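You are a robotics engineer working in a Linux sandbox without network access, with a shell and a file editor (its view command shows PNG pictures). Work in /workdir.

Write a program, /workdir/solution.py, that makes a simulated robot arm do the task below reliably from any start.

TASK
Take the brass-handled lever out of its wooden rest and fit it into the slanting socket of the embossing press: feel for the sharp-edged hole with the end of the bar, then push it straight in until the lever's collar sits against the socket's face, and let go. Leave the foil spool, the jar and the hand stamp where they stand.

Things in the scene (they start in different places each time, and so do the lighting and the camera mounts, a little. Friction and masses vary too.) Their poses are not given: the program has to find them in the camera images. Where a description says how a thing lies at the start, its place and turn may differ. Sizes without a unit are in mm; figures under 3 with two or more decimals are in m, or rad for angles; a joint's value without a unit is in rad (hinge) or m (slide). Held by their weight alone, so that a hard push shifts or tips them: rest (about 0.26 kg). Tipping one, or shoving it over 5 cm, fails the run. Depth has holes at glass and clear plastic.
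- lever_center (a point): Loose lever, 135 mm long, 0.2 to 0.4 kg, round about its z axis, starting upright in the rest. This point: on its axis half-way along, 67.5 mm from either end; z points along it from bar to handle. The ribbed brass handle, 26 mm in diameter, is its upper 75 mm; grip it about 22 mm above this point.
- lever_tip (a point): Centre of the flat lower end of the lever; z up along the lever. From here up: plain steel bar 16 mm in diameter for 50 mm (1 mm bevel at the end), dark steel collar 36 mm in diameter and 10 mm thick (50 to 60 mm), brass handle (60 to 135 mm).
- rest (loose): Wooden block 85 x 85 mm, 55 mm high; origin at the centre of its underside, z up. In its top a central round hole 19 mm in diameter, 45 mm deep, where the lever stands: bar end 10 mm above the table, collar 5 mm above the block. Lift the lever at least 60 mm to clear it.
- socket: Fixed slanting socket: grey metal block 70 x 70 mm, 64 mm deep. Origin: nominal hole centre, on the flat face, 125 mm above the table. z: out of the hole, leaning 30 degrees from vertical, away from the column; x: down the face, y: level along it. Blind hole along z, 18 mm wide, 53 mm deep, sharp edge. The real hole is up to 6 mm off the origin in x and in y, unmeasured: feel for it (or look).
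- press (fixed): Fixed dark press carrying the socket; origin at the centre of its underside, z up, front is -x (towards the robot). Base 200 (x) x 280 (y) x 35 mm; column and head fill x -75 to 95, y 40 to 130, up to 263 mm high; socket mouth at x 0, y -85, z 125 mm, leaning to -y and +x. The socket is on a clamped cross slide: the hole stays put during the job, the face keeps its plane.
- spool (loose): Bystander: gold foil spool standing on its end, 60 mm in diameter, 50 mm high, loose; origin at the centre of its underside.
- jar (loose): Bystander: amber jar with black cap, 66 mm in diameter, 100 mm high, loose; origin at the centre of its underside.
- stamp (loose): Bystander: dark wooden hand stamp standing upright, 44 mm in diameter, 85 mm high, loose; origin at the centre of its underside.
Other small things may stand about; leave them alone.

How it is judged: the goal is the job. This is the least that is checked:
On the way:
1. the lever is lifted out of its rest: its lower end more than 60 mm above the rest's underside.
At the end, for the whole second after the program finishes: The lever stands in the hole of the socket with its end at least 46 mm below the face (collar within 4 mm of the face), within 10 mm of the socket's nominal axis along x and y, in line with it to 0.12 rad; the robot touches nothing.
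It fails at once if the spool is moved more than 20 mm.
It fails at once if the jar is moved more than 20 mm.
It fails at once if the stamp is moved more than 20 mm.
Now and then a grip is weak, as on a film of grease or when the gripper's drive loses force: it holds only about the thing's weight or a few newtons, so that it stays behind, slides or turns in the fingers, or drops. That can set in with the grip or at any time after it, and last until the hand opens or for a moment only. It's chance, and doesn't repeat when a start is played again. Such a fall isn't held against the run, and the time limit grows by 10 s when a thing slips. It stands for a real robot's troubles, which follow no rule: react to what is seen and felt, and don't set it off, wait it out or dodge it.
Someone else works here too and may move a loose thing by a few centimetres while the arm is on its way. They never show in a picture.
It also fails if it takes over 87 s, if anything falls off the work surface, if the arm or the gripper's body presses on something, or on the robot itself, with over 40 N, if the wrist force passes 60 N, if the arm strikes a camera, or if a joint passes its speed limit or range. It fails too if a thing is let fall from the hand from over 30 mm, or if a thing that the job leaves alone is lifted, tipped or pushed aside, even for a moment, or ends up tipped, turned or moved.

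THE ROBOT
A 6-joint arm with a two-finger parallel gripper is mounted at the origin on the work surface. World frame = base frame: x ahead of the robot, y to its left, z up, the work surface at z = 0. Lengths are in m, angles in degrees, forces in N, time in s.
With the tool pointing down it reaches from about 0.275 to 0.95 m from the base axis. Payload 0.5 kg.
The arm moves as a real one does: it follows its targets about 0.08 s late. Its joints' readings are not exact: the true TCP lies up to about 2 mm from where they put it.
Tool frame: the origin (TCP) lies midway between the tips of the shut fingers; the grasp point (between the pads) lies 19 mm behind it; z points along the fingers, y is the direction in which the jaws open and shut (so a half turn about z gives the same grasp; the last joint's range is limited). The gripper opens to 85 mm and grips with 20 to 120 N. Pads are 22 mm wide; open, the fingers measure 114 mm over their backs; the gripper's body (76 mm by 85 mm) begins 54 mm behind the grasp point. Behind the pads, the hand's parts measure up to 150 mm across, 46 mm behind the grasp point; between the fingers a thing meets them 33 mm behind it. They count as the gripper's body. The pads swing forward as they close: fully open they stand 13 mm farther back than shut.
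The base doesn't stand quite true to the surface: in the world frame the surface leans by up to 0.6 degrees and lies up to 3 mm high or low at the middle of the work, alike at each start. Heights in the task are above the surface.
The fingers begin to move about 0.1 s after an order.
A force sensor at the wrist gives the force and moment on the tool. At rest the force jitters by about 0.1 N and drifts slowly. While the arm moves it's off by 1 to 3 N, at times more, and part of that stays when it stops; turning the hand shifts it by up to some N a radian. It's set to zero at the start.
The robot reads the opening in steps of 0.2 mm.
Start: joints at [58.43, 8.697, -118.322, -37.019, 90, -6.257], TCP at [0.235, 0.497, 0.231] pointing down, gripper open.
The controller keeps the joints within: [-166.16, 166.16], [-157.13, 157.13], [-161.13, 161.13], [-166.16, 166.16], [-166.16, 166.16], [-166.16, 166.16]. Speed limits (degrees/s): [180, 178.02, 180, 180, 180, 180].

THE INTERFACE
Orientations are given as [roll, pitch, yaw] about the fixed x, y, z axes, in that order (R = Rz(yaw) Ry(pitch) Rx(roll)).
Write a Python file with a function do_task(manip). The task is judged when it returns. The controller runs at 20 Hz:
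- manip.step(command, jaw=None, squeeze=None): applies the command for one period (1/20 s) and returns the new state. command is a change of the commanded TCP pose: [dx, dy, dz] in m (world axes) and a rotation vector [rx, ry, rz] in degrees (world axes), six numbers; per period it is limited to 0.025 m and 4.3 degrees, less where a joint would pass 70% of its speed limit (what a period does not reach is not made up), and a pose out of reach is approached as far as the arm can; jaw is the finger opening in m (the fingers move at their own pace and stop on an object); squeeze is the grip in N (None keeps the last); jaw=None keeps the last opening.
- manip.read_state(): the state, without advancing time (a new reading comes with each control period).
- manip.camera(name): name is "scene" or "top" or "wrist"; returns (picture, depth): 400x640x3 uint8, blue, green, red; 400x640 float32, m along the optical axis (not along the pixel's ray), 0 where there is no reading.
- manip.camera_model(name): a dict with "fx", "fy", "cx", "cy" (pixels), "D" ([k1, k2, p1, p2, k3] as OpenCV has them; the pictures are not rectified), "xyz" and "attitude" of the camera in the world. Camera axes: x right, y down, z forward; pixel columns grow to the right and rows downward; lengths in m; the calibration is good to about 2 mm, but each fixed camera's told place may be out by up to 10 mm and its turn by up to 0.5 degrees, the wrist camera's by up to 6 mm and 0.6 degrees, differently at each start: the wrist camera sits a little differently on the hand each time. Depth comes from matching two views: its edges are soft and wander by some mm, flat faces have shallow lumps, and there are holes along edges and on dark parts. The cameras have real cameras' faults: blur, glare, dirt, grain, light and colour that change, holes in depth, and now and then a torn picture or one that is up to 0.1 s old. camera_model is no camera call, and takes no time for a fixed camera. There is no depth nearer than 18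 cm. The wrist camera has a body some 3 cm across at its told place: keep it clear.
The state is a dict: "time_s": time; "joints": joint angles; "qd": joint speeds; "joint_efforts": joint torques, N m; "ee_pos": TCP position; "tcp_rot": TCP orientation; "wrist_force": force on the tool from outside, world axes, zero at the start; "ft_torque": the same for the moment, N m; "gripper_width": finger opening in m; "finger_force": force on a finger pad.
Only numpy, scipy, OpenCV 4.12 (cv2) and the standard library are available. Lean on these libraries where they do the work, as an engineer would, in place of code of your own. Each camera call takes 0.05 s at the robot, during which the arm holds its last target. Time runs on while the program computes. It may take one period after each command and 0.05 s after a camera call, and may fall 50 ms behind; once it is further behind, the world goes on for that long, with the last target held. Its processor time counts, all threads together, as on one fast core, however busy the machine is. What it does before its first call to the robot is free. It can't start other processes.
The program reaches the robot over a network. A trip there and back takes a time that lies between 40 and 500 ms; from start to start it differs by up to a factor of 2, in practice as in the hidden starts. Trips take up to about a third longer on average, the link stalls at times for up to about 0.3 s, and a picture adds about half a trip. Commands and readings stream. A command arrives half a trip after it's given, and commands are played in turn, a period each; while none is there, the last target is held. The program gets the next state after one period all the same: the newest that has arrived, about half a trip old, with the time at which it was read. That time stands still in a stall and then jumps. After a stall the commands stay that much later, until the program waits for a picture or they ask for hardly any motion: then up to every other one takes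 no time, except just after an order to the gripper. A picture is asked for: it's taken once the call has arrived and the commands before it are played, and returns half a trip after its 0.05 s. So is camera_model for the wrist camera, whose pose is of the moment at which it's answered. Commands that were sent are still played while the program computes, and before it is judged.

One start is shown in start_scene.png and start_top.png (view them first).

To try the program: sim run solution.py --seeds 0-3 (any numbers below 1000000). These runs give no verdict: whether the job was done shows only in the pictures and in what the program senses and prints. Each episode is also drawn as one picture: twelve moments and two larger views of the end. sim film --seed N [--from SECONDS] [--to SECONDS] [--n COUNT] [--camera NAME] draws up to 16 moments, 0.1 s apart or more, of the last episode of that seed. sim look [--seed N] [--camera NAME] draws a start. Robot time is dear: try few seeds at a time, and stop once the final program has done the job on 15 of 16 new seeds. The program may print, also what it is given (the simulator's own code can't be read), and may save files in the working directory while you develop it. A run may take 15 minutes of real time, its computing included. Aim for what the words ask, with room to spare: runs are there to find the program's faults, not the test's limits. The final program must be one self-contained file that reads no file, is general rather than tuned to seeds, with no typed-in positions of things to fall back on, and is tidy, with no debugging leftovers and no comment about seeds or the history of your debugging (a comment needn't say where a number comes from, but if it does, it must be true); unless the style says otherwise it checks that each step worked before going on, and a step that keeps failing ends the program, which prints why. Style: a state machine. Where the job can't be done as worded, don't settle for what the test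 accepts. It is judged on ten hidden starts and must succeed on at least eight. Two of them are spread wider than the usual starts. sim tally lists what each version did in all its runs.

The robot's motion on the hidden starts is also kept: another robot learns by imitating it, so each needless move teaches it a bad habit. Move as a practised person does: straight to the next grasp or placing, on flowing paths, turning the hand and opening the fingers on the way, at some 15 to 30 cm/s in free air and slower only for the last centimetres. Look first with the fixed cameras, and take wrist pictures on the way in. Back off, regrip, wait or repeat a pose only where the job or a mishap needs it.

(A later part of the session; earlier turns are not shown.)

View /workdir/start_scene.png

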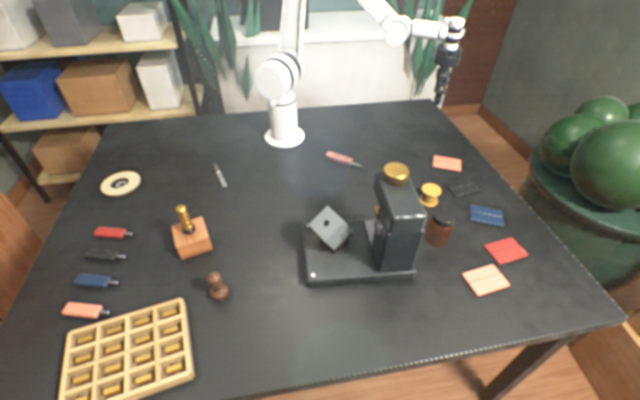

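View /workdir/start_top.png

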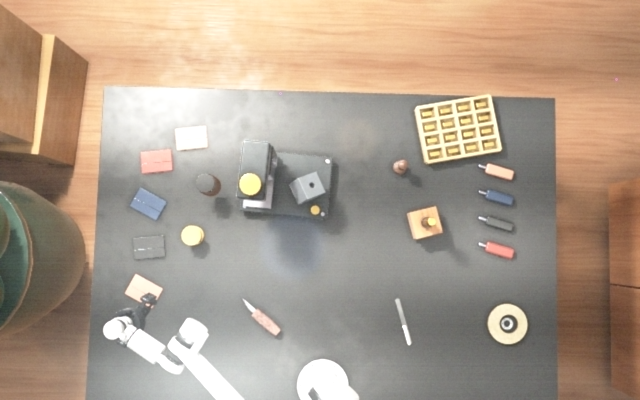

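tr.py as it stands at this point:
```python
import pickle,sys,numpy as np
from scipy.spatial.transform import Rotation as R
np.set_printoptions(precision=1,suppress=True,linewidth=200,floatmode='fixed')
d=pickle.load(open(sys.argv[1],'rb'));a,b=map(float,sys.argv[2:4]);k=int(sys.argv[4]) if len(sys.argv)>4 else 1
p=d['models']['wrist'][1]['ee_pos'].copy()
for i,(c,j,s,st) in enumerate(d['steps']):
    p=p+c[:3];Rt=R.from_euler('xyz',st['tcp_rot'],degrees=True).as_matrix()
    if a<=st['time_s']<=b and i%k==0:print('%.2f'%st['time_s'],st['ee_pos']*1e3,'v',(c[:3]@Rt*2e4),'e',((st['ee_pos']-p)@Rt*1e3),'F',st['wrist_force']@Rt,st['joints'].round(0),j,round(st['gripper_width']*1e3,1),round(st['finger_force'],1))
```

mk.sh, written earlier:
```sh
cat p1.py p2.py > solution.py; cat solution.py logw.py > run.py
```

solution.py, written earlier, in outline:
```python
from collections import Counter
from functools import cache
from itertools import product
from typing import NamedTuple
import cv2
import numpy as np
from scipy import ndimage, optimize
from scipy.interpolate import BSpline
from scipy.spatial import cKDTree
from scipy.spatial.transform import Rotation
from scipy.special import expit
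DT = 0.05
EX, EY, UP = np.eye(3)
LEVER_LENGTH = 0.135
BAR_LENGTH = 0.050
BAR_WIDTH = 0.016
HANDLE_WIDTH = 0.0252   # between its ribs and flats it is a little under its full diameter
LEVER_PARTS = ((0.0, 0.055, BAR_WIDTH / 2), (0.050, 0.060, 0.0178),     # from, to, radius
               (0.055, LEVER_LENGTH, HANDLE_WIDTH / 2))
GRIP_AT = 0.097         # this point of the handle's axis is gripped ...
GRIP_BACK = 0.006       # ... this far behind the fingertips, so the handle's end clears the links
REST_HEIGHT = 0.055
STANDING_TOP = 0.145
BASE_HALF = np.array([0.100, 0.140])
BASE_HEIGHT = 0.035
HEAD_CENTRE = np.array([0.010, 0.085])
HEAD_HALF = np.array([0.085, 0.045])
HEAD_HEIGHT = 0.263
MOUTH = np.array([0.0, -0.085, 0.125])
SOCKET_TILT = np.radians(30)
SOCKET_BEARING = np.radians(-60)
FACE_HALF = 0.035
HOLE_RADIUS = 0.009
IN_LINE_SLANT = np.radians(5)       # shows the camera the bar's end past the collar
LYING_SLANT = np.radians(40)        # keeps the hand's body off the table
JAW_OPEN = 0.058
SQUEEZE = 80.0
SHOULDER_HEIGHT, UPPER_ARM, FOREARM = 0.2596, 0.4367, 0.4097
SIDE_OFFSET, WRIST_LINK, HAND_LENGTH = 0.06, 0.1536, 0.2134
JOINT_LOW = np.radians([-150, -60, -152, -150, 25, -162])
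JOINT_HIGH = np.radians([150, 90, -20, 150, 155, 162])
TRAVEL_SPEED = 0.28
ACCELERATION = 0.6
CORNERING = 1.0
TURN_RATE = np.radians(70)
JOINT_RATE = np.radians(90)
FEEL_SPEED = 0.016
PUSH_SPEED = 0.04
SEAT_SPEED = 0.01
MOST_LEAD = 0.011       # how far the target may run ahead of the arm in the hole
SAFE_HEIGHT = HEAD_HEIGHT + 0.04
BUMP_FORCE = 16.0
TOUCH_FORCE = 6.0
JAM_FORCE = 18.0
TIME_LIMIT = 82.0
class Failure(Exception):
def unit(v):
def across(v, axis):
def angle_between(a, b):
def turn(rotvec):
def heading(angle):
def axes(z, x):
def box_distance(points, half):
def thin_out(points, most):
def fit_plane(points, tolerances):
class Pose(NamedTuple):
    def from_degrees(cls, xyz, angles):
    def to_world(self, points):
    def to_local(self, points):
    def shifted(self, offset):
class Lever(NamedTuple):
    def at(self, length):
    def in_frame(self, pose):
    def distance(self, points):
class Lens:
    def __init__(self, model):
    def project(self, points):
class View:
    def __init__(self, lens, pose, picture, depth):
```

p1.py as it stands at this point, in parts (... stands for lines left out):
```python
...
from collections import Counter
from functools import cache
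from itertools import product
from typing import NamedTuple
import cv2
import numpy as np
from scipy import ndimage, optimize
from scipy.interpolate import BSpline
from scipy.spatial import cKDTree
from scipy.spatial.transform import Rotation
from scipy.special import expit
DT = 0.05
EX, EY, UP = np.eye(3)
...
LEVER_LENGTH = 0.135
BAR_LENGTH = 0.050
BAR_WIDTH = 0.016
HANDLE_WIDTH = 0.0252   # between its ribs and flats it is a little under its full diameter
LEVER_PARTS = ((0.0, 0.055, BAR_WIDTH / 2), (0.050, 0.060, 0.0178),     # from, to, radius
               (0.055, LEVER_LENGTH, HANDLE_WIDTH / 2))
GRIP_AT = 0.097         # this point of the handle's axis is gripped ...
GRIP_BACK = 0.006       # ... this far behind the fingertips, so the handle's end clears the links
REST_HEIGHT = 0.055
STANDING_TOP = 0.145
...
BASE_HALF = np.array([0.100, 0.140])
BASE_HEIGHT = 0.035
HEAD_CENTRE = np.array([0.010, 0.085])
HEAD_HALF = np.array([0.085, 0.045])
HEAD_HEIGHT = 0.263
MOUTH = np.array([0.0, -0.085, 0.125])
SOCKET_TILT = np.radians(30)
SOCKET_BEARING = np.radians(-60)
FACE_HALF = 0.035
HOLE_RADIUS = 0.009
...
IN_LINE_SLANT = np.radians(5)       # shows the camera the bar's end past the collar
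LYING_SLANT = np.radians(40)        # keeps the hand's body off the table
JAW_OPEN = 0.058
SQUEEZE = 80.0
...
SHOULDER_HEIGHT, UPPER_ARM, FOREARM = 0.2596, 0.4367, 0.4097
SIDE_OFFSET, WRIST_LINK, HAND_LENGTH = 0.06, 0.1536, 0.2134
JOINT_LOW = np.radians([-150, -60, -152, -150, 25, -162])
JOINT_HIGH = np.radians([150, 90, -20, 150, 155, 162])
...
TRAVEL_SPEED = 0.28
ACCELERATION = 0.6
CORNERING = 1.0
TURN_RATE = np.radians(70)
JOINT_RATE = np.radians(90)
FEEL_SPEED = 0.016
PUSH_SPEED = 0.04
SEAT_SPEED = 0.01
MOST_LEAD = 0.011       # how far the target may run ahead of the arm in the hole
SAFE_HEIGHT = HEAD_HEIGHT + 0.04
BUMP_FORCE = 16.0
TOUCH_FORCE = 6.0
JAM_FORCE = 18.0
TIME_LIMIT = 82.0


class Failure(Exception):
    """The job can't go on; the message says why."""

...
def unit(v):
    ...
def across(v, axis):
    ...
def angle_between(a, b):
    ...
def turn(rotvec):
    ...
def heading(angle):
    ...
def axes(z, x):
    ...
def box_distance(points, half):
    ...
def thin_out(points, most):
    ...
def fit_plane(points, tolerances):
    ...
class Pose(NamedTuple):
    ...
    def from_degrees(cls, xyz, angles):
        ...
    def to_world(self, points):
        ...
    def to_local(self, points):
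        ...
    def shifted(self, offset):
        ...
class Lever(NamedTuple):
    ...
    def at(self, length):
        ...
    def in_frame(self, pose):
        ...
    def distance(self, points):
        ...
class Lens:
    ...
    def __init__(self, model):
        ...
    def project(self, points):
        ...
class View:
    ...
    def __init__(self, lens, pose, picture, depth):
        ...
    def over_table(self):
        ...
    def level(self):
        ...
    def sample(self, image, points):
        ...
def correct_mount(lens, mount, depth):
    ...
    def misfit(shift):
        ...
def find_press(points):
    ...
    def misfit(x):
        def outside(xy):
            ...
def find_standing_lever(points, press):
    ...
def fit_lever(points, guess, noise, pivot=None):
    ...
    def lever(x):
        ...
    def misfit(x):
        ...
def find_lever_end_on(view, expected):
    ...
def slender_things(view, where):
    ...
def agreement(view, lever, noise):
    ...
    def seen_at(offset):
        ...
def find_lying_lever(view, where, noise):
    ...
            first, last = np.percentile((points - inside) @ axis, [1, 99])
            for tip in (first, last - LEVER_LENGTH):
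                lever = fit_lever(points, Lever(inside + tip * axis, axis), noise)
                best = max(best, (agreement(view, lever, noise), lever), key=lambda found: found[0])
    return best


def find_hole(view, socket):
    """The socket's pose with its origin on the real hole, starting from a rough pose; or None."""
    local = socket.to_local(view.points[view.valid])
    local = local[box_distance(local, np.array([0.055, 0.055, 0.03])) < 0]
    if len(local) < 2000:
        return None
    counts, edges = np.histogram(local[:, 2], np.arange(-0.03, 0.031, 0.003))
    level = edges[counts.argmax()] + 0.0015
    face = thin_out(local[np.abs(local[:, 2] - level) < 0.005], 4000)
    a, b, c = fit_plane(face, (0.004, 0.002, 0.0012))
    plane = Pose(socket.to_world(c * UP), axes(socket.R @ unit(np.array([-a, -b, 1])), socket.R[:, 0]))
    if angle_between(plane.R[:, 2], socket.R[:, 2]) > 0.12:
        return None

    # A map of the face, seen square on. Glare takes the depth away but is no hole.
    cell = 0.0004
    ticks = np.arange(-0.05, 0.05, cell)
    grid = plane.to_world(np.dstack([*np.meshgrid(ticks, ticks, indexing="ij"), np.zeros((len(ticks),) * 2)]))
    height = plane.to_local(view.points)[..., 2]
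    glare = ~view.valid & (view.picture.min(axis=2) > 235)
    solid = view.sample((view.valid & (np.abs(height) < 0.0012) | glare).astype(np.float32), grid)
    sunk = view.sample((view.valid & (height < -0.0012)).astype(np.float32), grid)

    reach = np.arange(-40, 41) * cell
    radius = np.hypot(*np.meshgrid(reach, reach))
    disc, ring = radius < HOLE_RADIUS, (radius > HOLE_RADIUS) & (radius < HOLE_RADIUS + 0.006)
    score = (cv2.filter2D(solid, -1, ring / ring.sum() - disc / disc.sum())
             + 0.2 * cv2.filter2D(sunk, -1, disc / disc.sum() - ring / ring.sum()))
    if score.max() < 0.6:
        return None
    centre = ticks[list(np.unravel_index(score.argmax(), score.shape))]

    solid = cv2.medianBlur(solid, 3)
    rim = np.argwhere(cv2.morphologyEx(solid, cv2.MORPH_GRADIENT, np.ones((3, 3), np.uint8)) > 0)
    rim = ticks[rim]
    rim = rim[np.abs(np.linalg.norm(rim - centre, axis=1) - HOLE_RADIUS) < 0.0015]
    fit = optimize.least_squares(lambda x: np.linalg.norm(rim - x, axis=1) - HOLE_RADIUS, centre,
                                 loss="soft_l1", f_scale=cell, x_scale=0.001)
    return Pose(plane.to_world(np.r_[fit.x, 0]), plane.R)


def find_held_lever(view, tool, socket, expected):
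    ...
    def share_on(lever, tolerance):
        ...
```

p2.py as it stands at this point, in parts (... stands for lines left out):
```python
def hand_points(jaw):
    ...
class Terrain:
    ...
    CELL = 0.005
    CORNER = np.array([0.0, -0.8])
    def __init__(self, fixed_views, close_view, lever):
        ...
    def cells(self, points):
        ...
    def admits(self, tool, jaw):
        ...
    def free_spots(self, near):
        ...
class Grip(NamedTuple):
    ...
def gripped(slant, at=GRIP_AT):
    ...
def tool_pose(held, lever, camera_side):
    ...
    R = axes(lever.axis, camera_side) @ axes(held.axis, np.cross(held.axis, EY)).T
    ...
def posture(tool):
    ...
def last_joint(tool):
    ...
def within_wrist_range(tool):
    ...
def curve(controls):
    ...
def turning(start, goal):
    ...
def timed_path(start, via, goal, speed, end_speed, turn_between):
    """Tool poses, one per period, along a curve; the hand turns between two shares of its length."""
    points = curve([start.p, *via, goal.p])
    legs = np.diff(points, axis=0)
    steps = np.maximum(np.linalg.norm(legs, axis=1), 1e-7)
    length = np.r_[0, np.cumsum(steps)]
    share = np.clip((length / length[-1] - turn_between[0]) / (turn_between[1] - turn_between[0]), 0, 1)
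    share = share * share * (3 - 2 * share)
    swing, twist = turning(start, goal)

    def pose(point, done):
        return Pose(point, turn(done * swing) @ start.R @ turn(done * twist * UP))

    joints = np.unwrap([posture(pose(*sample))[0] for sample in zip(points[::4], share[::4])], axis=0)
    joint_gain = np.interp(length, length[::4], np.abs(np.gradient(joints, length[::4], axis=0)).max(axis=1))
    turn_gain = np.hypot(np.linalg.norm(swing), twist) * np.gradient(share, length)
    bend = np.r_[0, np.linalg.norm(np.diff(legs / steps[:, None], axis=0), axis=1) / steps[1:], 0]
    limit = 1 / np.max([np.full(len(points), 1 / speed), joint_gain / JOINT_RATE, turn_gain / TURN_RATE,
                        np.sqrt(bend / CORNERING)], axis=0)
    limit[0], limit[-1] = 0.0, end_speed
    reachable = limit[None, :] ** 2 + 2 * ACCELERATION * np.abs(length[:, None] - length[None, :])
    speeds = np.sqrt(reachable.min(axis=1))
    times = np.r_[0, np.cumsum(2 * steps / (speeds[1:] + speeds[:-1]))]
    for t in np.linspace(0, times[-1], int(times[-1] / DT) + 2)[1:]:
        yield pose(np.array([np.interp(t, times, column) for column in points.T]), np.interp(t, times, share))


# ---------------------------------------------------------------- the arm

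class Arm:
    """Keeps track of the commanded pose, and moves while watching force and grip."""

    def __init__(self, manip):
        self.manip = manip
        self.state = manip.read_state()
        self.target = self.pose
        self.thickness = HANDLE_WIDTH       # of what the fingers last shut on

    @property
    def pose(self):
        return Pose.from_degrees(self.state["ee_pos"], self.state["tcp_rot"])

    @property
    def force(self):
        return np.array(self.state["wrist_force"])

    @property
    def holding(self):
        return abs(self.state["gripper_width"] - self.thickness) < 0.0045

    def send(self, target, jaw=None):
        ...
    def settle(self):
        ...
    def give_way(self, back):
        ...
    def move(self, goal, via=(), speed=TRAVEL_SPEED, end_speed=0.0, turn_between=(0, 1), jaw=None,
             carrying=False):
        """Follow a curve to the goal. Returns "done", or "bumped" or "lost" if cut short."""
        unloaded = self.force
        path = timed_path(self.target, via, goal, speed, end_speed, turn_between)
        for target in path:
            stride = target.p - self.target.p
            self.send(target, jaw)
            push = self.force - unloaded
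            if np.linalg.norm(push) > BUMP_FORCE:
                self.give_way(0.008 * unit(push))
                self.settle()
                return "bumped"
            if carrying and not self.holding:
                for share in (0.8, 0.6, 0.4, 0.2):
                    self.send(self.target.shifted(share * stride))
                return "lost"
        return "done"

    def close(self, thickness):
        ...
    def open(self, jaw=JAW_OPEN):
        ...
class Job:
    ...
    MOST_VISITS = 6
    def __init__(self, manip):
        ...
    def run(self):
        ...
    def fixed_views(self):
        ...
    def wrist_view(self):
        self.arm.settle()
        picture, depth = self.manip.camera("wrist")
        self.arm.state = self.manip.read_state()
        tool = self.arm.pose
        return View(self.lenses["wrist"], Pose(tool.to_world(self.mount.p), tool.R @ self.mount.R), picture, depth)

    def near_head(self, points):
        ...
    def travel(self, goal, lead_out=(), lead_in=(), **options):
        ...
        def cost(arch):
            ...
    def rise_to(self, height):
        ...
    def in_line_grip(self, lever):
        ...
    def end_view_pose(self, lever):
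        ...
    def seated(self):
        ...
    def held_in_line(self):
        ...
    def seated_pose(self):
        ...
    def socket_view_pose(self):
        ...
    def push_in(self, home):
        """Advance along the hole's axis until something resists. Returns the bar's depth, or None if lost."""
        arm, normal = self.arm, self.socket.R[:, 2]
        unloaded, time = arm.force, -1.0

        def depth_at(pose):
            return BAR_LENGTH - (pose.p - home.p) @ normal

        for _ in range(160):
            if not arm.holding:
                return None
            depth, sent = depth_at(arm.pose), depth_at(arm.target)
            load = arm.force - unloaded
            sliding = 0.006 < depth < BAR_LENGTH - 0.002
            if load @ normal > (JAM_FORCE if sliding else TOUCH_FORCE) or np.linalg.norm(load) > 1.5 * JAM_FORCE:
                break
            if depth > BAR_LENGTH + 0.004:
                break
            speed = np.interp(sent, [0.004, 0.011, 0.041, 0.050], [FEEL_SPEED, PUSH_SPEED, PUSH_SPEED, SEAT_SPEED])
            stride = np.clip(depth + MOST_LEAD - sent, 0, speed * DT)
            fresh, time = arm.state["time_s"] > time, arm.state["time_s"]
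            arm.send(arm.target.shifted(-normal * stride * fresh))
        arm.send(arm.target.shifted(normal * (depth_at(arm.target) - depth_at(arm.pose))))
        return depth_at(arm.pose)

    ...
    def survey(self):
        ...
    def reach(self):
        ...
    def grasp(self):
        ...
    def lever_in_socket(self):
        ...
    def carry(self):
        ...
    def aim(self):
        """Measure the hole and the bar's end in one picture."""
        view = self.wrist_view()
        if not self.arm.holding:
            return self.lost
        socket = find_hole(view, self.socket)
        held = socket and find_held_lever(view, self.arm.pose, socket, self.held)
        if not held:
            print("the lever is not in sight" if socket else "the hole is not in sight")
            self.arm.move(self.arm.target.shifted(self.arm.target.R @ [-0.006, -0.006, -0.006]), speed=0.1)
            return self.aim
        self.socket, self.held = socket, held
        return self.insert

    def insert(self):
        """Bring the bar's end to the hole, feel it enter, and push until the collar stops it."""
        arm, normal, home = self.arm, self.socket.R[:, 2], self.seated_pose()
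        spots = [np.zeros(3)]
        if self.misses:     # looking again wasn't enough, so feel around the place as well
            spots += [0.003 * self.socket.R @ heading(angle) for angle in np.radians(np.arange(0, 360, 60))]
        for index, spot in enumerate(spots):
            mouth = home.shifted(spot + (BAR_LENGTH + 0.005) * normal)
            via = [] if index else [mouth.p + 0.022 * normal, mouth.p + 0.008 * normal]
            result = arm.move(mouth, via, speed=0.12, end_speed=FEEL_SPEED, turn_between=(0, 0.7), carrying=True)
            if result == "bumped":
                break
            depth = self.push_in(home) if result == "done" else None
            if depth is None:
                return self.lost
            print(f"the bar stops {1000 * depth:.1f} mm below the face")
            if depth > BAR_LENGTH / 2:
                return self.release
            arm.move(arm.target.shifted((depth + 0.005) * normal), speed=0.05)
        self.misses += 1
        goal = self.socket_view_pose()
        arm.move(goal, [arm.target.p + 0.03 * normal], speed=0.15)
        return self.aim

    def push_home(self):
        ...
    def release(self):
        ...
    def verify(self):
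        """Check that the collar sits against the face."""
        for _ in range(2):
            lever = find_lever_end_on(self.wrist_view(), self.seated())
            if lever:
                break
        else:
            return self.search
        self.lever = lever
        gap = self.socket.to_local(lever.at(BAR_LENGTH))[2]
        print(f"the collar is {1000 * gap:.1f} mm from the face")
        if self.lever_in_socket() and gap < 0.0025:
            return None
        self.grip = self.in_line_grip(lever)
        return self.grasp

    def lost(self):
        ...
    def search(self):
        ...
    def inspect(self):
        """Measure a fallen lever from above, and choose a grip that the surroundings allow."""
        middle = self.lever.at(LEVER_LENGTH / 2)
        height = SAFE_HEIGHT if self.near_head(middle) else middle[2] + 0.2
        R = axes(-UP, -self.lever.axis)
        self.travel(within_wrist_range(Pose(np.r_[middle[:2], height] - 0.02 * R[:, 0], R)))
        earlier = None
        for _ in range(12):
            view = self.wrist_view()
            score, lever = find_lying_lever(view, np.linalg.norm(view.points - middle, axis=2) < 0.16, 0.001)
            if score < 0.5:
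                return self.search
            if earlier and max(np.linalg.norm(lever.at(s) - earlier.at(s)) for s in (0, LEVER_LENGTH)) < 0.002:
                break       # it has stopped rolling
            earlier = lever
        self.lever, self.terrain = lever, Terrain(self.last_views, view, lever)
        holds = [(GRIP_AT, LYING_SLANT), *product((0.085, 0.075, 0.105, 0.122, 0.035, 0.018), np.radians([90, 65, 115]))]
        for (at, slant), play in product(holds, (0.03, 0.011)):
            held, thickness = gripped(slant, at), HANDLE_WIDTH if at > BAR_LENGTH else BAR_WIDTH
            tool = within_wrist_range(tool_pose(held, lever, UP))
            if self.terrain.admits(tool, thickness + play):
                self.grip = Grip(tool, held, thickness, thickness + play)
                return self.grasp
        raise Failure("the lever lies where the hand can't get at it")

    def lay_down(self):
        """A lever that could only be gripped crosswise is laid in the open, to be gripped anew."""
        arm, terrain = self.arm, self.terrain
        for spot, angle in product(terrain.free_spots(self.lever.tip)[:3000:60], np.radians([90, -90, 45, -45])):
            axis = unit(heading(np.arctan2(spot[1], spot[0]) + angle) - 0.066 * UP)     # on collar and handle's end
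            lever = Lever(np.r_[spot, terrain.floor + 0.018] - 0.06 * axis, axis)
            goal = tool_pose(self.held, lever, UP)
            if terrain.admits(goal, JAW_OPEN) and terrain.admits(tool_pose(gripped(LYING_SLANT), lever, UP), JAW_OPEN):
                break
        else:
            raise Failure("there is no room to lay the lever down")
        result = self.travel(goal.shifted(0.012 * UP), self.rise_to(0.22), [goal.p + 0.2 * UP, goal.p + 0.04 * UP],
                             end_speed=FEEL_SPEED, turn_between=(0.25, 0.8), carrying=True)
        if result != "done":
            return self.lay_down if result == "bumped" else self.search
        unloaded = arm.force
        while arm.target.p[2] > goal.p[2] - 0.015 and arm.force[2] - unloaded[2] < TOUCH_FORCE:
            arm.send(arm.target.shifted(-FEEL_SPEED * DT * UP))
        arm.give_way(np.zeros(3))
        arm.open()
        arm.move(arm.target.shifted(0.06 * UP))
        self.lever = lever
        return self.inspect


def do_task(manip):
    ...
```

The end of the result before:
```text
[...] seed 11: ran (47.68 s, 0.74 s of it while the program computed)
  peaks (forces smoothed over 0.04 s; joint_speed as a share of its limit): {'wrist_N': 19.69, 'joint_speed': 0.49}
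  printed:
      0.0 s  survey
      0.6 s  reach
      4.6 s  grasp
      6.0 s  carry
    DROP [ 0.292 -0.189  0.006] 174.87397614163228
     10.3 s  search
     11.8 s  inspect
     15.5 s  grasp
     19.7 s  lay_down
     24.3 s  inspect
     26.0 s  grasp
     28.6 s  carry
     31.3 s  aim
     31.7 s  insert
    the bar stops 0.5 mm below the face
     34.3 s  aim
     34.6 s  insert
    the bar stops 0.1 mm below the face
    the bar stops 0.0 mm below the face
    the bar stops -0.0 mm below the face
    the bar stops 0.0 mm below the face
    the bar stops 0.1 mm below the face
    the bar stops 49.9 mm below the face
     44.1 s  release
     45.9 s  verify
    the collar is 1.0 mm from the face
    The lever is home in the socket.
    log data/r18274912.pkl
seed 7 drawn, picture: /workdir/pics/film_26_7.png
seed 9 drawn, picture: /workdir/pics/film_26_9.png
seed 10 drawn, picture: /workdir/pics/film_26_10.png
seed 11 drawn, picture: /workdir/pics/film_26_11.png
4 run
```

```bash
cd /workdir; cat > t5.py <<'E'
from solution import *
import pickle,sys
np.set_printoptions(precision=2,suppress=True,linewidth=200)
def tp(st): return Pose.from_degrees(st['ee_pos'],st['tcp_rot'])
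rows=[]
for f in sys.argv[1:]:
    d=pickle.load(open(f,'rb'));m,st=d['models']['wrist'];L=Lens(m);c=Pose.from_degrees(m['xyz'],m['attitude']);T=tp(st)
    mount=Pose(T.to_local(c.p),T.R.T@c.R);W=[p for p in d['pics'] if p[0]=='wrist'];mm=correct_mount(L,mount,W[0][2])
    m=d['models']['top'][0];v=View(Lens(m),Pose.from_degrees(m['xyz'],m['attitude']),*d['pics'][1][1:3]).level()
    P=v.points[v.over_table()];x=find_press(P);pr=Pose(np.r_[x[:2],0],turn(x[2]*UP))
    h=heading(x[2]+SOCKET_BEARING);S=Pose(pr.to_world(MOUTH),axes(h*.5+UP*.866025,h));print(f)
    def view(p):
        T=tp(p[3]);return View(L,Pose(T.to_world(mm.p),T.R@mm.R),p[1],p[2]),T
    A=[p for p in W if 0.02<p[3]['gripper_width']<.03]
    rel=[s[3] for s in d['steps'][A[-1][4]:] if s[1] is not None][0];Te=tp(rel)
    for p in A:
        v,T=view(p);H=find_hole(v,S);l=find_held_lever(v,T,H,gripped(LYING_SLANT if T.R[2,2]<-.885 else IN_LINE_SLANT))
        print(' hole',S.to_local(H.p)*1e3,H.R[:,2]@S.R*57.3,'tip',l.tip*1e3,'ax',np.degrees(np.arctan2(-l.axis[0],-l.axis[2])).round(1),np.degrees(l.axis[1]).round(1),'final tip',H.to_local(Te.to_world(l.tip))*1e3,'collar',H.to_local(Te.to_world(l.at(.05)))*1e3)
    v2,_=view(W[-1]);e=find_lever_end_on(v2,Lever(H.p-.05*H.R[:,2],H.R[:,2]));print(' seated',S.to_local(e.at(.05))*1e3,e.axis@S.R*57.3)
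    z=p[2];c=cv2.applyColorMap(np.clip((z-.17)/.15*255,0,255).astype(np.uint8),cv2.COLORMAP_TURBO);c[z==0]=0
    o=[cv2.resize(x[:200,170:470],None,fx=3,fy=3,interpolation=0) for x in (p[1],c)]
    C=np.array([heading(a) for a in np.linspace(0,6.28,24)])
    for q in np.vstack([H.to_world(C*.009),T.to_world(l.tip+C*.007@axes(l.axis,EY).T)]):
        u=(L.project(v.pose.to_local(q))-[170,0])*3+1
        for x in o: cv2.circle(x,tuple(u.astype(int)),1,(255,255,255),-1)
    rows.append(np.hstack(o))
cv2.imwrite('pics/w.png',np.vstack(rows[:2]))
E
python3 t5.py data/r18273994.pkl data/r18274912.pkl data/r18264618.pkl data/r18265293.pkl data/r17906191.pkl data/r17906190.pkl data/r17906580.pkl; python3 tr.py data/r18273994.pkl 32.3 39.7 4
```

View /workdir/pics/w.png

```text
data/r18273994.pkl
 hole [-1.78 -2.01 -1.95] [-0.34 -0.09 57.3 ] tip [61.56  2.67 69.44] ax 39.2 -1.4 final tip [  0.51  -0.02 -49.26] collar [0.91 0.01 0.74]
 hole [-1.61 -2.27 -1.8 ] [-0.26 -0.07 57.3 ] tip [61.26  2.79 69.42] ax 39.0 -1.6 final tip [  0.64   0.19 -49.2 ] collar [0.68 0.22 0.8 ]
 hole [-1.7  -2.19 -1.86] [-0.11 -0.14 57.3 ] tip [61.57  2.84 69.82] ax 39.0 -1.7 final tip [  0.89   0.07 -49.65] collar [0.8  0.08 0.35]
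 seated [ 2.51 -1.97 -0.06] [ 1.95 -0.37 57.27]
data/r18274912.pkl
 hole [-1.52 22.33 -0.65] [-0.38 -0.98 57.29] tip [62.44 -3.05 70.73] ax 39.3 1.8 final tip [ -0.04  -0.69 -50.12] collar [-0.34 -0.62 -0.12]
 hole [-1.76 22.58 -0.41] [-0.73 -0.93 57.29] tip [62.14 -2.79 70.42] ax 39.2 1.6 final tip [  0.09  -0.74 -49.92] collar [-0.11 -0.8   0.08]
 seated [ 2.65 20.75  0.61] [ 2.12 -0.8  57.26]
data/r18264618.pkl
 hole [ 3.04 -3.53  1.48] [-0.19 -1.14 57.29] tip [61.35 -1.93 69.94] ax 39.9 1.5 final tip [  0.55   0.71 -48.98] collar [0.49 0.62 1.02]
 seated [ 6.78 -3.49  3.82] [ 2.3  -1.28 57.24]
data/r18265293.pkl
 hole [-7.09  4.39 -2.08] [-0.42 -0.57 57.3 ] tip [62.73  1.23 72.16] ax 39.6 -0.7 final tip [  0.34   0.6  -49.57] collar [0.25 0.53 0.43]
 seated [-3.48  3.63 -0.79] [ 2.08 -1.04 57.25]
data/r17906191.pkl
 hole [-10.25   5.12  -4.62] [-0.29 -0.71 57.29] tip [ 7.54  0.49 90.84] ax 5.0 -1.0 final tip [  0.38   1.47 -50.64] collar [ 0.16  1.32 -0.64]
 seated [-8.59  5.44 -3.95] [ 2.3  -0.93 57.25]
data/r17906190.pkl
 hole [-2.9   0.5  -0.27] [-0.47 -0.66 57.29] tip [ 8.09 -0.9  90.98] ax 5.8 0.6 final tip [ -0.25   0.88 -50.07] collar [-0.35  0.84 -0.07]
 seated [-1.15  0.42  0.52] [ 1.94 -0.51 57.26]
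data/r17906580.pkl
 hole [ 0.27  5.56 -3.62] [-0.3  -1.17 57.29] tip [ 6.73  0.41 91.97] ax 4.6 -1.0 final tip [  0.25   1.39 -50.43] collar [ 0.05  1.2  -0.43]
 seated [ 1.39  5.77 -2.79] [ 2.98 -1.37 57.21]
32.42 [721.0 -17.1 221.4] v [52.1  1.8 64.0] e [-6.8  1.0 -9.8] F [1.6 1.6 3.0] [ -1.0  38.0 -72.0   2.0  73.0 -90.0] None 23.2 79.3
32.61 [716.2 -15.1 210.5] v [10.1  0.4 12.4] e [-4.8  0.4 -2.8] F [2.9 0.7 4.2] [ -1.0  38.0 -73.0   0.0  74.0 -89.0] None 23.2 79.3
32.81 [715.1 -11.8 207.2] v [10.1  0.4 12.4] e [-2.6  0.3 -2.8] F [1.0 2.0 3.4] [ -1.0  38.0 -74.0  -0.0  74.0 -89.0] None 23.2 79.3
33.02 [713.7  -9.5 204.3] v [10.1  0.4 12.4] e [-1.6 -0.0 -2.9] F [1.6 1.8 3.6] [ -1.0  38.0 -74.0  -0.0  74.0 -89.0] None 23.2 79.3
33.21 [714.4  -9.3 203.7] v [-62.9  -1.8 -77.0] e [ 0.3  0.9 -0.6] F [-5.8 -0.2 -4.3] [ -1.0  38.0 -75.0  -1.0  74.0 -89.0] None 23.2 79.7
33.42 [714.1  -9.2 204.1] v [-7.4 -0.2 -9.0] e [3.3 0.6 2.7] F [-1.3  2.2  0.7] [ -1.0  38.0 -74.0  -1.0  74.0 -89.0] None 23.2 79.8
33.61 [713.3  -8.7 206.3] v [-44.9 -25.6 -90.1] e [ 9.3  1.0 10.8] F [2.3 1.4 3.8] [ -1.0  38.0 -74.0   0.0  74.0 -89.0] None 23.2 79.4
33.81 [715.8 -11.7 221.3] v [  22.7  -94.2 -113.5] e [ 3.4 13.2 21.5] F [0.9 1.9 3.3] [ -1.0  37.0 -72.0   2.0  74.0 -89.0] None 23.2 79.4
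34.01 [709.7  -8.4 253.2] v [ 37.3 -72.4 -64.6] e [-9.3 13.8 12.4] F [1.3 1.2 3.5] [ -1.0  35.0 -72.0   5.0  74.0 -89.0] None 23.2 79.4
34.21 [701.7   5.4 273.8] v [0.0 0.0 0.0] e [-3.5  3.1 -2.9] F [1.6 1.0 2.9] [  0.0  33.0 -72.0   7.0  74.0 -88.0] None 23.2 79.3
34.41 [698.1   8.4 273.4] v [0.0 0.0 0.0] e [-0.3 -0.2 -2.2] F [1.3 1.5 3.4] [  1.0  33.0 -72.0   7.0  74.0 -88.0] None 23.2 79.4
34.83 [697.9   8.5 272.8] v [-30.3  69.8  70.5] e [ 3.4 -8.3 -9.6] F [1.2 1.2 2.8] [  1.0  33.0 -72.0   7.0  74.0 -88.0] None 23.2 79.4
35.03 [703.7   2.8 257.0] v [-31.2  79.2  83.8] e [  8.4 -12.8 -12.5] F [1.5 1.5 4.5] [  0.0  34.0 -72.0   6.0  74.0 -89.0] None 23.2 79.4
35.23 [712.8 -10.1 236.7] v [-7.9 56.6 75.9] e [  4.7 -11.0 -10.9] F [1.8 1.7 3.7] [ -1.0  36.0 -72.0   4.0  74.0 -89.0] None 23.2 79.3
35.44 [720.6 -17.7 221.7] v [56.2  2.4 69.6] e [-6.7  0.2 -9.9] F [1.2 1.5 3.7] [ -1.0  38.0 -72.0   2.0  74.0 -90.0] None 23.2 79.3
35.63 [716.8 -16.4 210.6] v [10.1  0.4 12.4] e [-5.5  0.6 -3.2] F [1.3 1.0 4.6] [ -1.0  38.0 -73.0   1.0  74.0 -90.0] None 23.2 79.3
35.83 [715.3 -12.8 206.9] v [10.1  0.4 12.4] e [-3.0  0.3 -2.8] F [1.8 0.9 3.3] [ -1.0  38.0 -74.0   0.0  74.0 -89.0] None 23.2 79.3
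36.02 [714.0 -10.4 204.2] v [10.1  0.4 12.4] e [-2.0  0.0 -3.1] F [1.9 1.0 3.6] [ -1.0  38.0 -74.0  -0.0  74.0 -89.0] None 23.2 79.3
36.23 [714.4 -10.0 203.2] v [-61.8  -2.3 -76.2] e [ 0.3  0.8 -0.5] F [-4.9 -1.8 -4.3] [ -1.0  38.0 -74.0  -0.0  74.0 -89.0] None 23.2 79.6
36.43 [714.1 -10.0 203.3] v [-7.6 -0.3 -9.4] e [3.3 0.6 3.2] F [-2.6  0.9 -1.0] [ -1.0  38.0 -74.0  -0.0  74.0 -89.0] None 23.2 79.6
36.62 [713.5  -9.4 205.2] v [10.0  0.5 12.4] e [ 4.6 -2.8 -0.3] F [1.7 1.5 3.8] [ -1.0  38.0 -74.0   0.0  74.0 -89.0] None 23.2 79.4
36.83 [715.5 -10.3 207.2] v [10.0  0.5 12.4] e [ 1.0 -1.8 -5.2] F [1.4 1.5 3.0] [ -1.0  38.0 -74.0   0.0  74.0 -90.0] None 23.2 79.3
37.03 [716.7 -11.9 205.8] v [10.0  0.4 12.4] e [-2.3 -0.2 -6.4] F [1.8 1.5 3.5] [ -1.0  38.0 -73.0   0.0  74.0 -90.0] None 23.2 79.3
37.24 [716.2 -11.9 203.1] v [11.3  0.5 14.0] e [-3.6  0.3 -6.3] F [1.4 1.2 3.4] [ -1.0  38.0 -74.0  -0.0  74.0 -90.0] None 23.2 79.3
37.44 [716.5 -12.7 201.7] v [14.2  0.5 17.5] e [-7.1  1.0 -8.7] F [-4.4 -0.5 -6.1] [ -1.0  38.0 -74.0  -1.0  74.0 -89.0] None 23.2 80.0
37.63 [717.5 -13.4 200.9] v [-21.3  -0.5 -26.1] e [1.7 2.5 3.4] F [ -9.1  -1.6 -11.9] [ -1.0  38.0 -74.0  -1.0  73.0 -89.0] None 23.2 80.4
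37.83 [715.6 -13.1 201.9] v [ 16.9   5.8 -13.4] e [-0.1 -0.3  5.2] F [-0.9  2.6  0.9] [ -1.0  38.0 -74.0  -0.0  74.0 -89.0] None 23.2 79.9
38.04 [715.5 -12.7 204.5] v [0.0 0.0 0.0] e [-4.1 -3.3 -9.3] F [1.5 1.8 3.5] [ -1.0  38.0 -74.0   0.0  74.0 -90.0] None 23.2 79.3
38.23 [719.0 -13.8 200.3] v [0.0 0.0 0.0] e [-4.4  1.8 -6.6] F [-5.1 -0.9 -8.2] [ -1.0  38.0 -74.0  -1.0  74.0 -90.0] None 23.2 80.1
38.42 [719.2 -13.8 200.3] v [0.0 0.0 0.0] e [-4.4  1.9 -6.6] F [-5.5 -1.3 -6.9] [ -1.0  38.0 -74.0  -1.0  74.0 -90.0] None 23.2 80.0
38.64 [719.2 -13.8 200.3] v [0.0 0.0 0.0] e [-4.4  1.9 -6.6] F [-5.5 -1.4 -6.8] [ -1.0  38.0 -74.0  -1.0  74.0 -90.0] None 23.2 80.0
38.84 [719.2 -13.8 200.3] v [0.0 0.0 0.0] e [-4.4  1.9 -6.7] F [-5.5 -1.2 -6.9] [ -1.0  38.0 -74.0  -1.0  74.0 -90.0] None 23.2 80.0
39.02 [719.2 -13.8 200.3] v [-36.1  -8.5 -55.1] e [-1.0  2.5 -1.8] F [-5.6 -1.1 -7.0] [ -1.0  38.0 -74.0  -1.0  74.0 -90.0] None 23.2 80.0
39.24 [716.2 -12.8 202.0] v [  -3.9  -79.7 -116.4] e [ 4.9  9.7 18.5] F [1.1 2.2 4.0] [ -1.0  38.0 -73.0   0.0  74.0 -90.0] None 23.2 79.4
39.43 [711.4 -11.6 225.8] v [ 35.1 -98.1 -95.3] e [-4.5 15.0 19.3] F [1.0 1.9 4.4] [ -1.0  37.0 -72.0   3.0  74.0 -89.0] None 23.2 79.4
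39.64 [701.8   1.1 255.7] v [ 22.7 -47.6 -40.2] e [-5.7  9.2  6.1] F [0.3 1.2 3.4] [ -0.0  34.0 -72.0   6.0  74.0 -89.0] None 23.2 79.4
```

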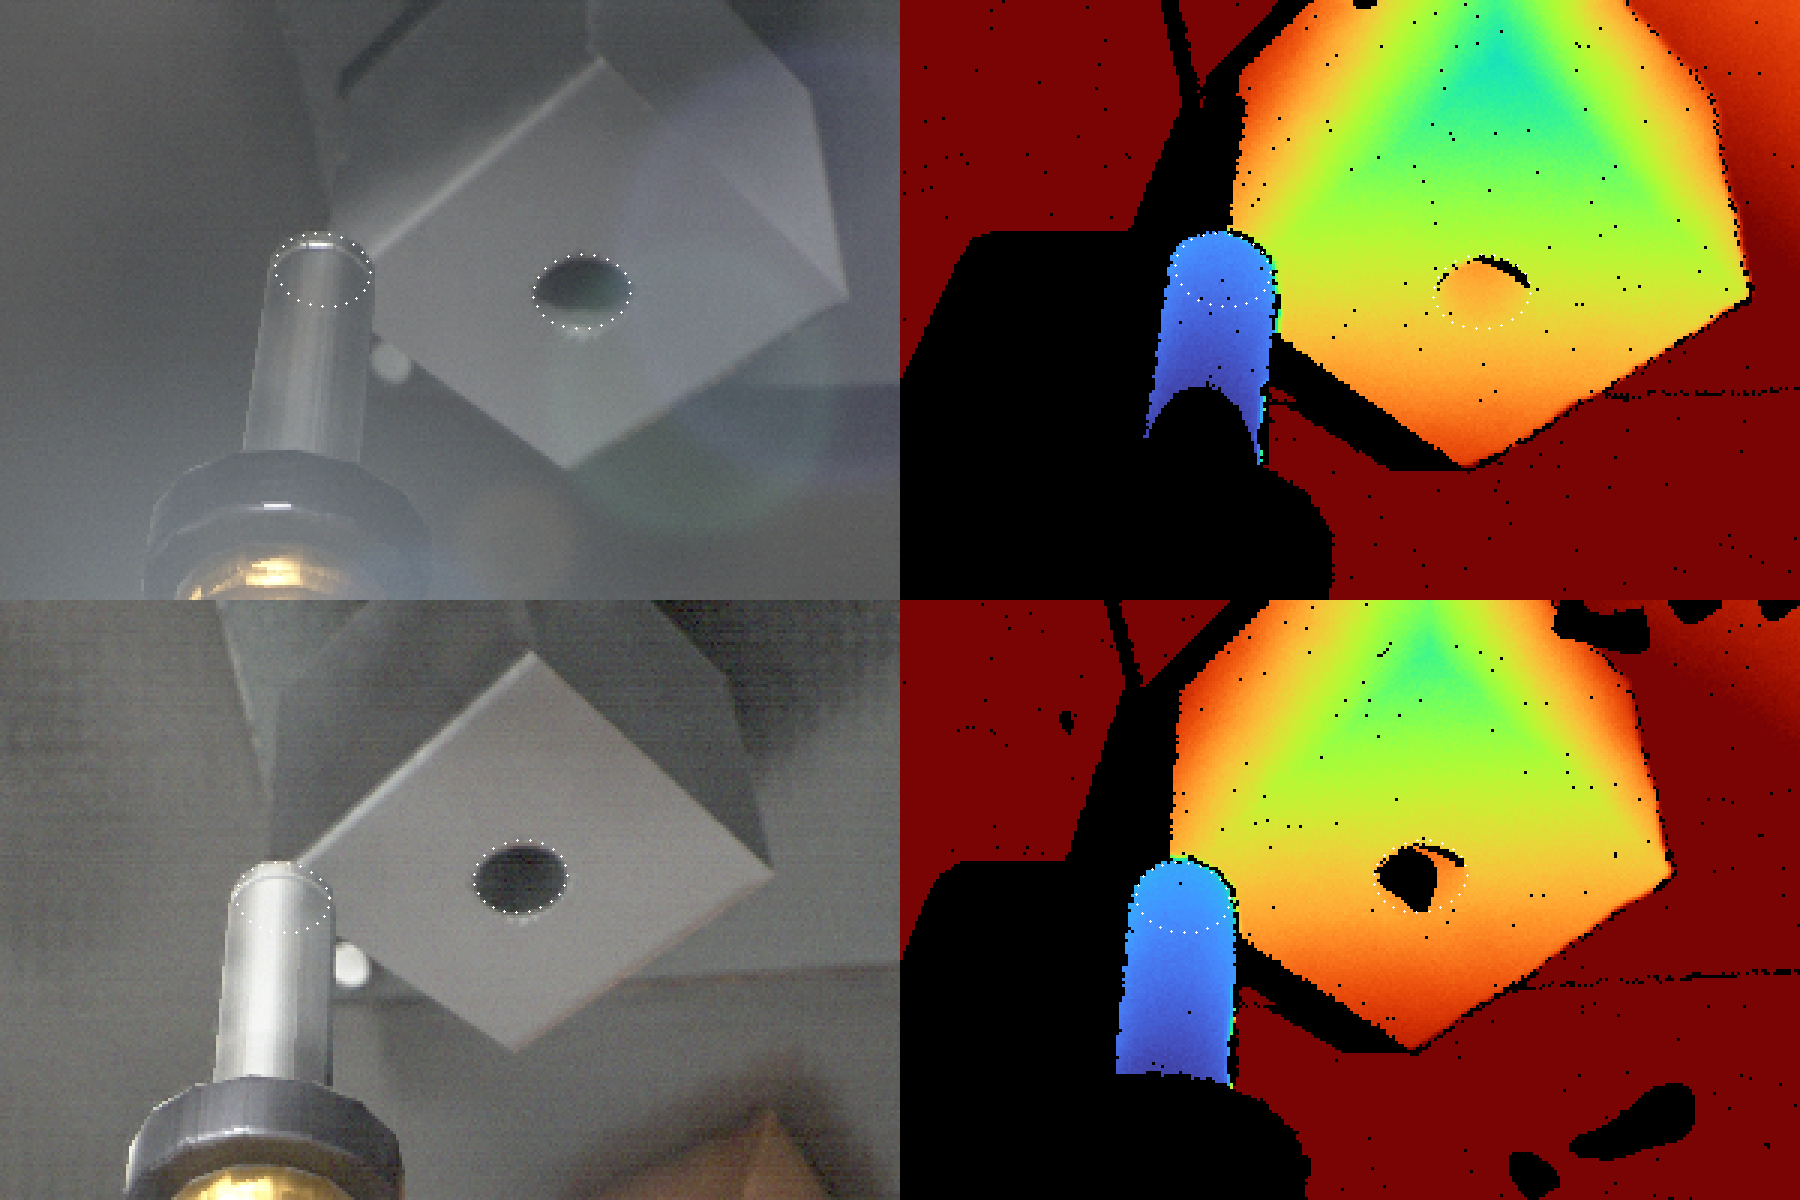

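```bash
cd /workdir; python3 - <<'E'
s=open('p1.py').read()
s=s.replace('''def find_hole(view, socket):
    """The socket's pose with its origin on the real hole, starting from a rough pose; or None."""
''','''def find_face(view, socket):
    """A rough pose of the socket moved into the plane of its face; or None."""
''')
s=s.replace('''    if angle_between(plane.R[:, 2], socket.R[:, 2]) > 0.12:
        return None

    # A map of the face, seen square on. Glare takes the depth away but is no hole.
    cell = 0.0004
    ticks = np.arange(-0.05, 0.05, cell)
    grid = plane.to_world(np.dstack([*np.meshgrid(ticks, ticks, indexing="ij"), np.zeros((len(ticks),) * 2)]))
''','''    return plane if angle_between(plane.R[:, 2], socket.R[:, 2]) < 0.12 else None


def find_hole(view, socket):
    """The socket's pose with its origin on the real hole, starting from a rough pose; or None."""
    plane = find_face(view, socket)
    if plane is None:
        return None

    # A square-on map of the face. The top of the hole's wall passes for face, so the map is drawn
    # half-way down that band. Glare takes the depth away but is no hole.
    cell, band = 0.0004, 0.0012
    ticks = np.arange(-0.05, 0.05, cell)
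    xs, ys = np.meshgrid(ticks, ticks, indexing="ij")
    grid = plane.to_world(np.dstack([xs, ys, np.full_like(xs, -band / 2)]))
''').replace("(np.abs(height) < 0.0012) | glare","(np.abs(height) < band) | glare").replace("(height < -0.0012)","(height < -band)")
s=s.replace("TOUCH_FORCE = 6.0\n","TOUCH_FORCE = 7.0\nENTRY_FORCE = 12.0      # enough for the bar's bevel to guide it in\n")
open('p1.py','w').write(s)
s=open('p2.py').read()
s=s.replace('''        self.thickness = HANDLE_WIDTH       # of''','''        self.unloaded = self.force          # the force reading when last at rest in free air
        self.thickness = HANDLE_WIDTH       # of''')
s=s.replace('''    @property
    def holding''','''    @property
    def load(self):
        return self.force - self.unloaded

    @property
    def holding''')
s=s.replace('''        unloaded = self.force
        path = timed_path(self.target, via, goal, speed, end_speed, turn_between)
        for target in path:
''','''        for target in timed_path(self.target, via, goal, speed, end_speed, turn_between):
''').replace('''            push = self.force - unloaded
            if np.linalg.norm(push) > BUMP_FORCE:
                self.give_way(0.008 * unit(push))''','''            if np.linalg.norm(self.load) > BUMP_FORCE * (1 if self.load @ stride < 0 else 2.2):
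                self.give_way(0.008 * unit(self.load))''')
s=s.replace('''        tool = self.arm.pose
        return View(''','''        self.arm.unloaded = self.arm.force
        tool = self.arm.pose
        return View(''')
s=s.replace("        unloaded, time = arm.force, -1.0\n","        time = -1.0\n")
s=s.replace('''            load = arm.force - unloaded
            sliding = 0.006 < depth < BAR_LENGTH - 0.002
            if load @ normal > (JAM_FORCE if sliding else TOUCH_FORCE) or np.linalg.norm(load) > 1.5 * JAM_FORCE:
                break
''','''            limit = ENTRY_FORCE if depth < 0.003 else JAM_FORCE if depth < BAR_LENGTH - 0.002 else TOUCH_FORCE
            if arm.load @ normal > limit or np.linalg.norm(arm.load) > 1.5 * JAM_FORCE:
                break
''')
s=s.replace('''        unloaded = arm.force
        while arm.target.p[2] > goal.p[2] - 0.015 and arm.force[2] - unloaded[2] < TOUCH_FORCE:''','''        while arm.target.p[2] > goal.p[2] - 0.015 and arm.load[2] < TOUCH_FORCE / 2:''')
a=s.index("        for index, spot in enumerate(spots)");b=s.index("        self.misses += 1")
s=s[:a]+'''        for index, spot in enumerate(spots):
            mouth = home.shifted(spot + (BAR_LENGTH + 0.005) * normal)
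            if index == 0:
                result = arm.move(mouth, [mouth.p + 0.022 * normal, mouth.p + 0.008 * normal], speed=0.12,
                                  end_speed=FEEL_SPEED, turn_between=(0, 0.7), carrying=True)
            else:
                result = arm.move(mouth, [mouth.p + across(arm.target.p - mouth.p, normal)], speed=0.05, carrying=True)
                arm.settle()
            if result == "bumped":
                break
            depth = self.push_in(home) if result == "done" else None
            if depth is None:
                return self.lost
            print(f"the bar stops {1000 * depth:.1f} mm below the face")
            if depth > BAR_LENGTH / 2:
                return self.release
'''+s[b:]
s=s.replace("arm.move(goal, [arm.target.p + 0.03 * normal], speed=0.15)","arm.move(goal, [arm.target.p + 0.03 * normal, home.p + 0.09 * normal], speed=0.15, turn_between=(0.5, 1))")
s=s.replace("spots += [0.003 *","spots += [0.0025 *")
s=s.replace('''            lever = find_lever_end_on(self.wrist_view(), self.seated())
''','''            view = self.wrist_view()
            lever = find_lever_end_on(view, self.seated())
''').replace('''        self.lever = lever
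        gap =''','''        self.lever, self.socket = lever, find_face(view, self.socket) or self.socket
        gap =''')
open('p2.py','w').write(s)
E
sh mk.sh; sim run run.py --seeds 12-23 | grep -v drawn | awk '/^seed/{printf "\n%s\n   ",$0;next}{gsub(/^ +/,"");gsub(/peaks.*limit\): /,"");printf "%s | ",$0}'
```

```text

seed 12: ran (14.68 s, 0.42 s of it while the program computed)
   {'wrist_N': 4.85, 'joint_speed': 0.37} | printed: | 0.0 s  survey | 0.6 s  reach | 4.7 s  grasp | 6.1 s  carry | 8.3 s  aim | 8.6 s  insert | the bar stops 54.6 mm below the face | 11.8 s  release | 12.9 s  verify | the collar is 0.7 mm from the face | The lever is home in the socket. | log data/r18375797.pkl | 
seed 13: ran (14.55 s, 0.32 s of it while the program computed)
   {'wrist_N': 17.21, 'joint_speed': 0.43} | printed: | 0.0 s  survey | 0.7 s  reach | 4.7 s  grasp | 6.1 s  carry | 7.8 s  aim | 8.3 s  insert | the bar stops 50.3 mm below the face | 11.5 s  release | 12.7 s  verify | the collar is 0.5 mm from the face | The lever is home in the socket. | log data/r18376024.pkl | 
seed 14: ran (13.58 s, 0.31 s of it while the program computed)
   {'wrist_N': 11.05, 'joint_speed': 0.46} | printed: | 0.0 s  survey | 0.6 s  reach | 4.3 s  grasp | 5.6 s  carry | 7.2 s  aim | 7.5 s  insert | the bar stops 50.4 mm below the face | 10.7 s  release | 11.8 s  verify | the collar is 0.5 mm from the face | The lever is home in the socket. | log data/r18373991.pkl | 
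seed 15: ran (14.86 s, 0.38 s of it while the program computed)
   {'wrist_N': 20.59, 'joint_speed': 0.4} | printed: | 0.0 s  survey | 0.6 s  reach | 4.8 s  grasp | 6.2 s  carry | 8.1 s  aim | 8.6 s  insert | the bar stops 40.6 mm below the face | 11.8 s  release | 13.0 s  verify | the collar is 0.4 mm from the face | The lever is home in the socket. | log data/r18375355.pkl | 
seed 16: ran (17.44 s, 0.3 s of it while the program computed)
   {'wrist_N': 16.04, 'joint_speed': 0.27} | printed: | 0.0 s  survey | 0.6 s  reach | 4.5 s  grasp | 6.0 s  carry | 6.7 s  lost | 6.7 s  reach | 7.4 s  grasp | 9.0 s  carry | 10.9 s  aim | 11.4 s  insert | the bar stops 50.5 mm below the face | 14.5 s  release | 15.7 s  verify | the collar is 0.6 mm from the face | The lever is home in the socket. | log data/r18410933.pkl | 
seed 17: ran (14.23 s, 0.33 s of it while the program computed)
   {'wrist_N': 14.97, 'joint_speed': 0.38} | printed: | 0.0 s  survey | 0.5 s  reach | 4.4 s  grasp | 5.8 s  carry | 7.5 s  aim | 8.0 s  insert | the bar stops 51.0 mm below the face | 11.4 s  release | 12.5 s  verify | the collar is 0.5 mm from the face | The lever is home in the socket. | log data/r18395807.pkl | 
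seed 18: ran (15.09 s, 0.34 s of it while the program computed)
   {'wrist_N': 13.77, 'joint_speed': 0.21} | printed: | 0.1 s  survey | 0.6 s  reach | 5.1 s  grasp | 6.5 s  carry | 8.6 s  aim | 8.9 s  insert | the bar stops 50.9 mm below the face | 12.1 s  release | 13.2 s  verify | the collar is 0.6 mm from the face | The lever is home in the socket. | log data/r18396826.pkl | 
seed 19: ran (15.04 s, 0.26 s of it while the program computed)
   {'wrist_N': 12.63, 'joint_speed': 0.25} | printed: | 0.0 s  survey | 0.6 s  reach | 4.8 s  grasp | 6.2 s  carry | 8.6 s  aim | 9.0 s  insert | the bar stops 50.6 mm below the face | 11.9 s  release | 13.2 s  verify | the collar is 0.6 mm from the face | The lever is home in the socket. | log data/r18396607.pkl | 
seed 20: ran (14.63 s, 0.35 s of it while the program computed)
   {'wrist_N': 11.51, 'joint_speed': 0.3} | printed: | 0.0 s  survey | 0.5 s  reach | 4.5 s  grasp | 5.9 s  carry | 8.1 s  aim | 8.4 s  insert | the bar stops 50.8 mm below the face | 11.8 s  release | 12.9 s  verify | the collar is 0.5 mm from the face | The lever is home in the socket. | log data/r18417877.pkl | 
seed 21: ran (15.09 s, 0.31 s of it while the program computed)
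   {'wrist_N': 16.01, 'joint_speed': 0.35} | printed: | 0.0 s  survey | 0.6 s  reach | 4.8 s  grasp | 6.3 s  carry | 8.1 s  aim | 8.5 s  insert | the bar stops 51.0 mm below the face | 12.0 s  release | 13.2 s  verify | the collar is 0.7 mm from the face | The lever is home in the socket. | log data/r18418001.pkl | 
seed 22: ran (15.27 s, 0.32 s of it while the program computed)
   {'wrist_N': 12.06, 'joint_speed': 0.32} | printed: | 0.0 s  survey | 0.6 s  reach | 5.0 s  grasp | 6.4 s  carry | 8.6 s  aim | 9.2 s  insert | the bar stops 50.1 mm below the face | 12.4 s  release | 13.5 s  verify | the collar is 0.8 mm from the face | The lever is home in the socket. | log data/r18418747.pkl | 
seed 23: ran (14.15 s, 0.27 s of it while the program computed)
   {'wrist_N': 13.31, 'joint_speed': 0.39} | printed: | 0.0 s  survey | 0.5 s  reach | 4.5 s  grasp | 5.9 s  carry | 7.5 s  aim | 8.0 s  insert | the bar stops 51.3 mm below the face | 11.3 s  release | 12.4 s  verify | the collar is 0.7 mm from the face | The lever is home in the socket. | log data/r18431130.pkl | 12 run |
```

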